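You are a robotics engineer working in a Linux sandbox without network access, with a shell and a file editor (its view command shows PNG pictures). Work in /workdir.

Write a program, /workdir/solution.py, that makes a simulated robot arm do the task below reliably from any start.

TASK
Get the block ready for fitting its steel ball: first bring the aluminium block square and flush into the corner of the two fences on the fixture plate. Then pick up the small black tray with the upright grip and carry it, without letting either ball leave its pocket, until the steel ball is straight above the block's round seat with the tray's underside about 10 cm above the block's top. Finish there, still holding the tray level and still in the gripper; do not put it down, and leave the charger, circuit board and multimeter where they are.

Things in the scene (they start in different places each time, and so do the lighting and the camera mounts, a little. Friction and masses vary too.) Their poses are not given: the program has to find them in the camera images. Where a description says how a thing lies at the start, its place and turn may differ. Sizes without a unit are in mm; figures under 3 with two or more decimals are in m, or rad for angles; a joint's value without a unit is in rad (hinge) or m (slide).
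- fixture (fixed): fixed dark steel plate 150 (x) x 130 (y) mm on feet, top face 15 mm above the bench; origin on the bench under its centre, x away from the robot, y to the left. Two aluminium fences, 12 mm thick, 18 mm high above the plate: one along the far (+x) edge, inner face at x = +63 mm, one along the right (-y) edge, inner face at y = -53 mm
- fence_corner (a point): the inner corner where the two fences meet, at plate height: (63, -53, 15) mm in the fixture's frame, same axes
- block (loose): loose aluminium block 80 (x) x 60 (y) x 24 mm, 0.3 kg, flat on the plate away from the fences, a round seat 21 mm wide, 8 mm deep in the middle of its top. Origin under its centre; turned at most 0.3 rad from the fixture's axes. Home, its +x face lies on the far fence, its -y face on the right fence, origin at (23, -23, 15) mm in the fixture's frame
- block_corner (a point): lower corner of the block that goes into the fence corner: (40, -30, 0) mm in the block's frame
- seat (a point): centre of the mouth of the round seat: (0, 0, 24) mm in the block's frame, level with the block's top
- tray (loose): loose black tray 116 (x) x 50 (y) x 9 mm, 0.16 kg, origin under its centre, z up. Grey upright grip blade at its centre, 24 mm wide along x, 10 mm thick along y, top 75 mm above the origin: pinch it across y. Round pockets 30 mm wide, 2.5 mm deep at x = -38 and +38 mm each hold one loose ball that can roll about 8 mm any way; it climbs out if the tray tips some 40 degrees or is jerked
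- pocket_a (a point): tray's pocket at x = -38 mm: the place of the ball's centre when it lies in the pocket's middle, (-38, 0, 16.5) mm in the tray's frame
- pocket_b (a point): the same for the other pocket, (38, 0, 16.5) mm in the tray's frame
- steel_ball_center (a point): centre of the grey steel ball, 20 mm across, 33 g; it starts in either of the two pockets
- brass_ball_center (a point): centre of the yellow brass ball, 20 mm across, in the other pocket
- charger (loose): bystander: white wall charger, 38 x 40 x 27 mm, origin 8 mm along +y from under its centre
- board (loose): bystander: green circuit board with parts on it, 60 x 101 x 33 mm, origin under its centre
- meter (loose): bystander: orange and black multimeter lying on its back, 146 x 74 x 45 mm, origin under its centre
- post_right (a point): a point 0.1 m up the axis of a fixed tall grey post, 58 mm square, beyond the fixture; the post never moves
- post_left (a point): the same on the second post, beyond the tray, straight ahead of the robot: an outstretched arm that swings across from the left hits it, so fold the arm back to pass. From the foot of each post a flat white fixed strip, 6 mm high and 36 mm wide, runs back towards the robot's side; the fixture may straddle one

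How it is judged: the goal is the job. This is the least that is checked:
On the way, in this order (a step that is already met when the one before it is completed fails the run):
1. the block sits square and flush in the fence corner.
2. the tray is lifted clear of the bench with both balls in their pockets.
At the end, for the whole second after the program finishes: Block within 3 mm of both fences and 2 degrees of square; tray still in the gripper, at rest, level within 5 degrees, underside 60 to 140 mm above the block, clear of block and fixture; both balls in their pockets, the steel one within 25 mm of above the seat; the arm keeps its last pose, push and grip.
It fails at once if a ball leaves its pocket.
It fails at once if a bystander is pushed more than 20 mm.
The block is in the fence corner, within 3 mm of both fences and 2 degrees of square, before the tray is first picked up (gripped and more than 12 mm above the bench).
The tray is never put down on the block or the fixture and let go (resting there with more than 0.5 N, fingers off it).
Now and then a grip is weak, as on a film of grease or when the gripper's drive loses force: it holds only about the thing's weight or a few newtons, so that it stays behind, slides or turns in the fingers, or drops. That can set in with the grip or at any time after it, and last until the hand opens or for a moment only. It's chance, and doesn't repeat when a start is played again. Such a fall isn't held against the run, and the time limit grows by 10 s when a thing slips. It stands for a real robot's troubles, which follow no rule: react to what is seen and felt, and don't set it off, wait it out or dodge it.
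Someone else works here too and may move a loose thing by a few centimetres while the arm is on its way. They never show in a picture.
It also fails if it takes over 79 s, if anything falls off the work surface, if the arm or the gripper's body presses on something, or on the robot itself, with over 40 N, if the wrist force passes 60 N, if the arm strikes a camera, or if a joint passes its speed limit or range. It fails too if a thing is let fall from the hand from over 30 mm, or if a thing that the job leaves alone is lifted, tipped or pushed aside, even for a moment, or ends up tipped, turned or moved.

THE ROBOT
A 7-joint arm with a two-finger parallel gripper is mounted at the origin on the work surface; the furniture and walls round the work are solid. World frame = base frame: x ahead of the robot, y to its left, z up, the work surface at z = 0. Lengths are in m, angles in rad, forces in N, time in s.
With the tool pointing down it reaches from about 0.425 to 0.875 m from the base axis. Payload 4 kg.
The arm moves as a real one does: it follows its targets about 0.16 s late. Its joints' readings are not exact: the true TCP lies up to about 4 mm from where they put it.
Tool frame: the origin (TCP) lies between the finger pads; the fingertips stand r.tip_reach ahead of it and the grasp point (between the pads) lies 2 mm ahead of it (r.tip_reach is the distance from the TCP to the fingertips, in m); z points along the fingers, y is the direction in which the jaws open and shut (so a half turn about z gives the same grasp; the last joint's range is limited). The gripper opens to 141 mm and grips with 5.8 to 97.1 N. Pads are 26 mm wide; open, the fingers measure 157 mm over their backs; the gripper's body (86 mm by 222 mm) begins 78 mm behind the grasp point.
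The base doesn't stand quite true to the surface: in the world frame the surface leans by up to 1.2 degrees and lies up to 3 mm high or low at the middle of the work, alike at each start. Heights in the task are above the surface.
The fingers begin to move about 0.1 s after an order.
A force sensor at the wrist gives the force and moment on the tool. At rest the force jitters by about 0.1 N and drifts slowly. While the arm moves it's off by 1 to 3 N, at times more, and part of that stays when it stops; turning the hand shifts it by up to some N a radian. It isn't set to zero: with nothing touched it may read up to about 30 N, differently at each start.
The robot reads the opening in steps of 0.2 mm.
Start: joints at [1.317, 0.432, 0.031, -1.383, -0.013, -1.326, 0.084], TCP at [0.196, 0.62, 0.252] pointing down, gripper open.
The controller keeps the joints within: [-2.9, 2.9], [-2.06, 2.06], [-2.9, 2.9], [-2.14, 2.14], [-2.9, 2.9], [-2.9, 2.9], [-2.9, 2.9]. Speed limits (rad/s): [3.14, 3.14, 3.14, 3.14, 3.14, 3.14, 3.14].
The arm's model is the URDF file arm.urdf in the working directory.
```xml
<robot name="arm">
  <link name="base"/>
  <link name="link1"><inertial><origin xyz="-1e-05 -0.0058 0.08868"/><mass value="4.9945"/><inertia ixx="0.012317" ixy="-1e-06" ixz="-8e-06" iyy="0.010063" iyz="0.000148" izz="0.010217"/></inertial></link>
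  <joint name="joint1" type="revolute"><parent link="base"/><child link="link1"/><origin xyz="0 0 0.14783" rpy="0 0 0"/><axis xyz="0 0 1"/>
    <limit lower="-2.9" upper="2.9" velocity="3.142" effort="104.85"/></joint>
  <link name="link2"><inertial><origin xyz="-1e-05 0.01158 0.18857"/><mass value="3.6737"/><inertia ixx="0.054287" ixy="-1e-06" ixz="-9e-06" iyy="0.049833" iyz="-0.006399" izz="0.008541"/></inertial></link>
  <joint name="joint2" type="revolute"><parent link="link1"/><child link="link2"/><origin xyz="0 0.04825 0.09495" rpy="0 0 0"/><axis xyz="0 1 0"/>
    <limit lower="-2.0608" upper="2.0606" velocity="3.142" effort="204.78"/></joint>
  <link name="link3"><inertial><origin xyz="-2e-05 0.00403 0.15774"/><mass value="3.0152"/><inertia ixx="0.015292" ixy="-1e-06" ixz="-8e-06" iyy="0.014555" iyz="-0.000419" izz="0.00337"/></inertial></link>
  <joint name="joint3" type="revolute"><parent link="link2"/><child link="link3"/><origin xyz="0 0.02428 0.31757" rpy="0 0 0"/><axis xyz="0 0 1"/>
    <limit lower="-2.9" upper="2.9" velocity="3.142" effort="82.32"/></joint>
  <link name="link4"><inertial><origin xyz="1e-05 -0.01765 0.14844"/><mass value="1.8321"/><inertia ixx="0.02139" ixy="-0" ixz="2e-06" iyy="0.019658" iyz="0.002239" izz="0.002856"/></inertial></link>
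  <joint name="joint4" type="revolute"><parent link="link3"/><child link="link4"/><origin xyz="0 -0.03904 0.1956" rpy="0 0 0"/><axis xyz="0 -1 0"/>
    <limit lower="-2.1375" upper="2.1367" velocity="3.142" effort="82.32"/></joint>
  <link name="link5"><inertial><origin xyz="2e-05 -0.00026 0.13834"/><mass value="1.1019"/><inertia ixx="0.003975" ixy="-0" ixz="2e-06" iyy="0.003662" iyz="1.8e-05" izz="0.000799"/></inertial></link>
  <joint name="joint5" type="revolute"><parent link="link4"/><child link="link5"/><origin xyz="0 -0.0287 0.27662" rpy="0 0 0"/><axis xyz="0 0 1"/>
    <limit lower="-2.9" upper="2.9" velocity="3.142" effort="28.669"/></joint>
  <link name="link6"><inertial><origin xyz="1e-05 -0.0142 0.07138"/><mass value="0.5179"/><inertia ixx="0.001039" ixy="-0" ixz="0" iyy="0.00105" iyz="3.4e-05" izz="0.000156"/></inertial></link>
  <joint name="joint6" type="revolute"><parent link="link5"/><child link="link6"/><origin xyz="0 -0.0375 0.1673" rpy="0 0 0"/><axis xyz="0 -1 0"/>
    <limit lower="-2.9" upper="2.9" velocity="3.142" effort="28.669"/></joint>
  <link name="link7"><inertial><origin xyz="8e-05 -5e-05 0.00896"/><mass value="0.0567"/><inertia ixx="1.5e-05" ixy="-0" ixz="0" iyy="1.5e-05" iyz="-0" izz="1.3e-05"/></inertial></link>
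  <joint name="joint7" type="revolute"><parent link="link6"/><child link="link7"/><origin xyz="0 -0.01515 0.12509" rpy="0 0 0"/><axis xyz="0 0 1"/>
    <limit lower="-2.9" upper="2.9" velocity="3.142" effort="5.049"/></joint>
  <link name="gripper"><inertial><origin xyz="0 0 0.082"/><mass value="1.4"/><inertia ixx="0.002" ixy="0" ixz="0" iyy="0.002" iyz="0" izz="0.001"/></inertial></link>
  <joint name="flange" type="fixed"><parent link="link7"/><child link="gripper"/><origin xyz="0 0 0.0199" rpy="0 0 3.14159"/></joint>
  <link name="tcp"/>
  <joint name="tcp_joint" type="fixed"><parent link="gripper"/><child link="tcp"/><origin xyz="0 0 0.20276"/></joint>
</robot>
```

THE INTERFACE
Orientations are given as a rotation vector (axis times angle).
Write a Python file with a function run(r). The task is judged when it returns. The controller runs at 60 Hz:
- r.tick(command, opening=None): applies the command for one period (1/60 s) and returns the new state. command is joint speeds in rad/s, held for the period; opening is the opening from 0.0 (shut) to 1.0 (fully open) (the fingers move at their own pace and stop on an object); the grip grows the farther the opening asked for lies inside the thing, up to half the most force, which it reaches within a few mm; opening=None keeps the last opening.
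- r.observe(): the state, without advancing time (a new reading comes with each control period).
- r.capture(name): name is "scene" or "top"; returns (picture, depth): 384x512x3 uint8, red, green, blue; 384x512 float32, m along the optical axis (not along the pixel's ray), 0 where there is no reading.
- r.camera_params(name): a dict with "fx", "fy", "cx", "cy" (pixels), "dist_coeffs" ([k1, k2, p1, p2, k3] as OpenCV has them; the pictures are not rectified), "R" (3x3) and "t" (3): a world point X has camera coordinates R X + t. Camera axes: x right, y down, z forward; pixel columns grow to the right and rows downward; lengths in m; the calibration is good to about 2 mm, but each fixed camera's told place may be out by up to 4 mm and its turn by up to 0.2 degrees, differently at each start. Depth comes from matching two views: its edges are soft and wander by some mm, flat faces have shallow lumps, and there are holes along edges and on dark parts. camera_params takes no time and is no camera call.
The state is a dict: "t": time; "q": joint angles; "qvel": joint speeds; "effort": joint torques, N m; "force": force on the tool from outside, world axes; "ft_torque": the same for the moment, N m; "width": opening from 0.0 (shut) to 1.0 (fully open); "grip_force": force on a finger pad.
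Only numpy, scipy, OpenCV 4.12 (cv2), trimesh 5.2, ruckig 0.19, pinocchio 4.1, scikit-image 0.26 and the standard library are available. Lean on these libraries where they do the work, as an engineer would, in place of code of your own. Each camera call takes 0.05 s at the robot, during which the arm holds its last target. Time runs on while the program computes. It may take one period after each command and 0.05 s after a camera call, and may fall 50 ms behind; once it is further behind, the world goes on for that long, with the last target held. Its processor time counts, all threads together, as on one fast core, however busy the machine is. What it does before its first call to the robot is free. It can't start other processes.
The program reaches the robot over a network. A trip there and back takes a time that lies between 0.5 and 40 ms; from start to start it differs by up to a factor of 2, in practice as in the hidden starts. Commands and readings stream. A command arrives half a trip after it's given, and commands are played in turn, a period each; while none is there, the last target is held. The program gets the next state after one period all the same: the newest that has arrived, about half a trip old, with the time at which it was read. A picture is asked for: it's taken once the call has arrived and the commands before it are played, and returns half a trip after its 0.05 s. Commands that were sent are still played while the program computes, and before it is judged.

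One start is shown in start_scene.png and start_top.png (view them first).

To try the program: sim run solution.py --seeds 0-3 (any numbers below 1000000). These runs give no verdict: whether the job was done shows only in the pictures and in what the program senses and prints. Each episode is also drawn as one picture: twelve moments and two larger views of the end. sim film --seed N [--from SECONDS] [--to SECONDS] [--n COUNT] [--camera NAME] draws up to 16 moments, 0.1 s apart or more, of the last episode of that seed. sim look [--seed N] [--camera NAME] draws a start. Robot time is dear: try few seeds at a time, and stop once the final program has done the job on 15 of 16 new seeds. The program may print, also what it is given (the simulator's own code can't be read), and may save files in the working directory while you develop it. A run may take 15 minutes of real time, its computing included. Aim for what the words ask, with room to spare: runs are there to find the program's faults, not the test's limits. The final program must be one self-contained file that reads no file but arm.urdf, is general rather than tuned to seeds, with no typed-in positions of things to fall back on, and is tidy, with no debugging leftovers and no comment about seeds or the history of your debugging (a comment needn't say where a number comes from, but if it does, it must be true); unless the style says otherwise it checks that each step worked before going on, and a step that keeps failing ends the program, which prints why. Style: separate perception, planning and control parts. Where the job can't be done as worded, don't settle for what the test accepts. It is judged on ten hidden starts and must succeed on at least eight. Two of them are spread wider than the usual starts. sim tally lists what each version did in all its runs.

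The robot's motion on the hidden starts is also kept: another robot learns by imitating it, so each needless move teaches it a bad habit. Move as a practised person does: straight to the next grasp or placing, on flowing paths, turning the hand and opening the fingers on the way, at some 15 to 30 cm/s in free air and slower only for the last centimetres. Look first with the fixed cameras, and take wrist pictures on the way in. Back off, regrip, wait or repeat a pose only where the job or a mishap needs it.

View /workdir/start_scene.png

View /workdir/start_top.png

```bash
cd /workdir; ls -la; sim --help; cat arm.urdf | head -80; nproc; which python python3; python3 -V
```

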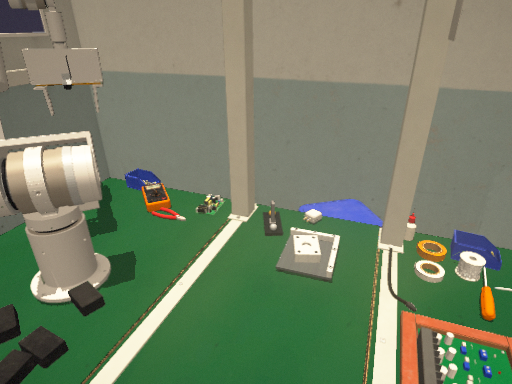

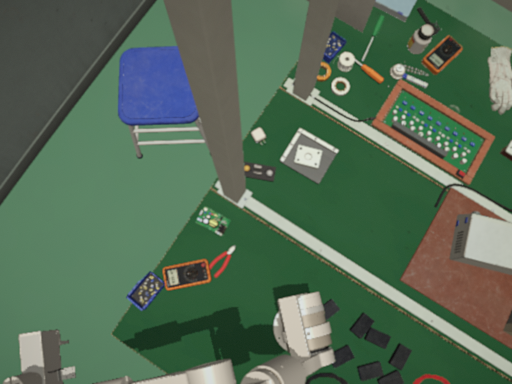

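```text
total 552
drwxr-xr-x  3 agent agent   4096 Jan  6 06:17 .
drwxr-xr-x 23 root  root    4096 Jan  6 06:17 ..
-rw-r--r--  1 agent agent   3473 Jan  1  1970 arm.urdf
drwxr-xr-x  2 agent agent   4096 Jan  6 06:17 pics
-rw-r--r--  1 agent agent 287550 Jan  1  1970 start_scene.png
-rw-r--r--  1 agent agent 254124 Jan  1  1970 start_top.png
usage: sim [-h] {run,look,film,tally} ...

positional arguments:
  {run,look,film,tally}

options:
  -h, --help            show this help message and exit
<robot name="arm">
  <link name="base"/>
  <link name="link1"><inertial><origin xyz="-1e-05 -0.0058 0.08868"/><mass value="4.9945"/><inertia ixx="0.012317" ixy="-1e-06" ixz="-8e-06" iyy="0.010063" iyz="0.000148" izz="0.010217"/></inertial></link>
  <joint name="joint1" type="revolute"><parent link="base"/><child link="link1"/><origin xyz="0 0 0.14783" rpy="0 0 0"/><axis xyz="0 0 1"/>
    <limit lower="-2.9" upper="2.9" velocity="3.142" effort="104.85"/></joint>
  <link name="link2"><inertial><origin xyz="-1e-05 0.01158 0.18857"/><mass value="3.6737"/><inertia ixx="0.054287" ixy="-1e-06" ixz="-9e-06" iyy="0.049833" iyz="-0.006399" izz="0.008541"/></inertial></link>
  <joint name="joint2" type="revolute"><parent link="link1"/><child link="link2"/><origin xyz="0 0.04825 0.09495" rpy="0 0 0"/><axis xyz="0 1 0"/>
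    <limit lower="-2.0608" upper="2.0606" velocity="3.142" effort="204.78"/></joint>
  <link name="link3"><inertial><origin xyz="-2e-05 0.00403 0.15774"/><mass value="3.0152"/><inertia ixx="0.015292" ixy="-1e-06" ixz="-8e-06" iyy="0.014555" iyz="-0.000419" izz="0.00337"/></inertial></link>
  <joint name="joint3" type="revolute"><parent link="link2"/><child link="link3"/><origin xyz="0 0.02428 0.31757" rpy="0 0 0"/><axis xyz="0 0 1"/>
    <limit lower="-2.9" upper="2.9" velocity="3.142" effort="82.32"/></joint>
  <link name="link4"><inertial><origin xyz="1e-05 -0.01765 0.14844"/><mass value="1.8321"/><inertia ixx="0.02139" ixy="-0" ixz="2e-06" iyy="0.019658" iyz="0.002239" izz="0.002856"/></inertial></link>
  <joint name="joint4" type="revolute"><parent link="link3"/><child link="link4"/><origin xyz="0 -0.03904 0.1956" rpy="0 0 0"/><axis xyz="0 -1 0"/>
    <limit lower="-2.1375" upper="2.1367" velocity="3.142" effort="82.32"/></joint>
  <link name="link5"><inertial><origin xyz="2e-05 -0.00026 0.13834"/><mass value="1.1019"/><inertia ixx="0.003975" ixy="-0" ixz="2e-06" iyy="0.003662" iyz="1.8e-05" izz="0.000799"/></inertial></link>
  <joint name="joint5" type="revolute"><parent link="link4"/><child link="link5"/><origin xyz="0 -0.0287 0.27662" rpy="0 0 0"/><axis xyz="0 0 1"/>
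    <limit lower="-2.9" upper="2.9" velocity="3.142" effort="28.669"/></joint>
  <link name="link6"><inertial><origin xyz="1e-05 -0.0142 0.07138"/><mass value="0.5179"/><inertia ixx="0.001039" ixy="-0" ixz="0" iyy="0.00105" iyz="3.4e-05" izz="0.000156"/></inertial></link>
  <joint name="joint6" type="revolute"><parent link="link5"/><child link="link6"/><origin xyz="0 -0.0375 0.1673" rpy="0 0 0"/><axis xyz="0 -1 0"/>
    <limit lower="-2.9" upper="2.9" velocity="3.142" effort="28.669"/></joint>
  <link name="link7"><inertial><origin xyz="8e-05 -5e-05 0.00896"/><mass value="0.0567"/><inertia ixx="1.5e-05" ixy="-0" ixz="0" iyy="1.5e-05" iyz="-0" izz="1.3e-05"/></inertial></link>
  <joint name="joint7" type="revolute"><parent link="link6"/><child link="link7"/><origin xyz="0 -0.01515 0.12509" rpy="0 0 0"/><axis xyz="0 0 1"/>
    <limit lower="-2.9" upper="2.9" velocity="3.142" effort="5.049"/></joint>
  <link name="gripper"><inertial><origin xyz="0 0 0.082"/><mass value="1.4"/><inertia ixx="0.002" ixy="0" ixz="0" iyy="0.002" iyz="0" izz="0.001"/></inertial></link>
  <joint name="flange" type="fixed"><parent link="link7"/><child link="gripper"/><origin xyz="0 0 0.0199" rpy="0 0 3.14159"/></joint>
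  <link name="tcp"/>
  <joint name="tcp_joint" type="fixed"><parent link="gripper"/><child link="tcp"/><origin xyz="0 0 0.20276"/></joint>
</robot>4
/bin/python
/bin/python3
Python 3.13.15
```

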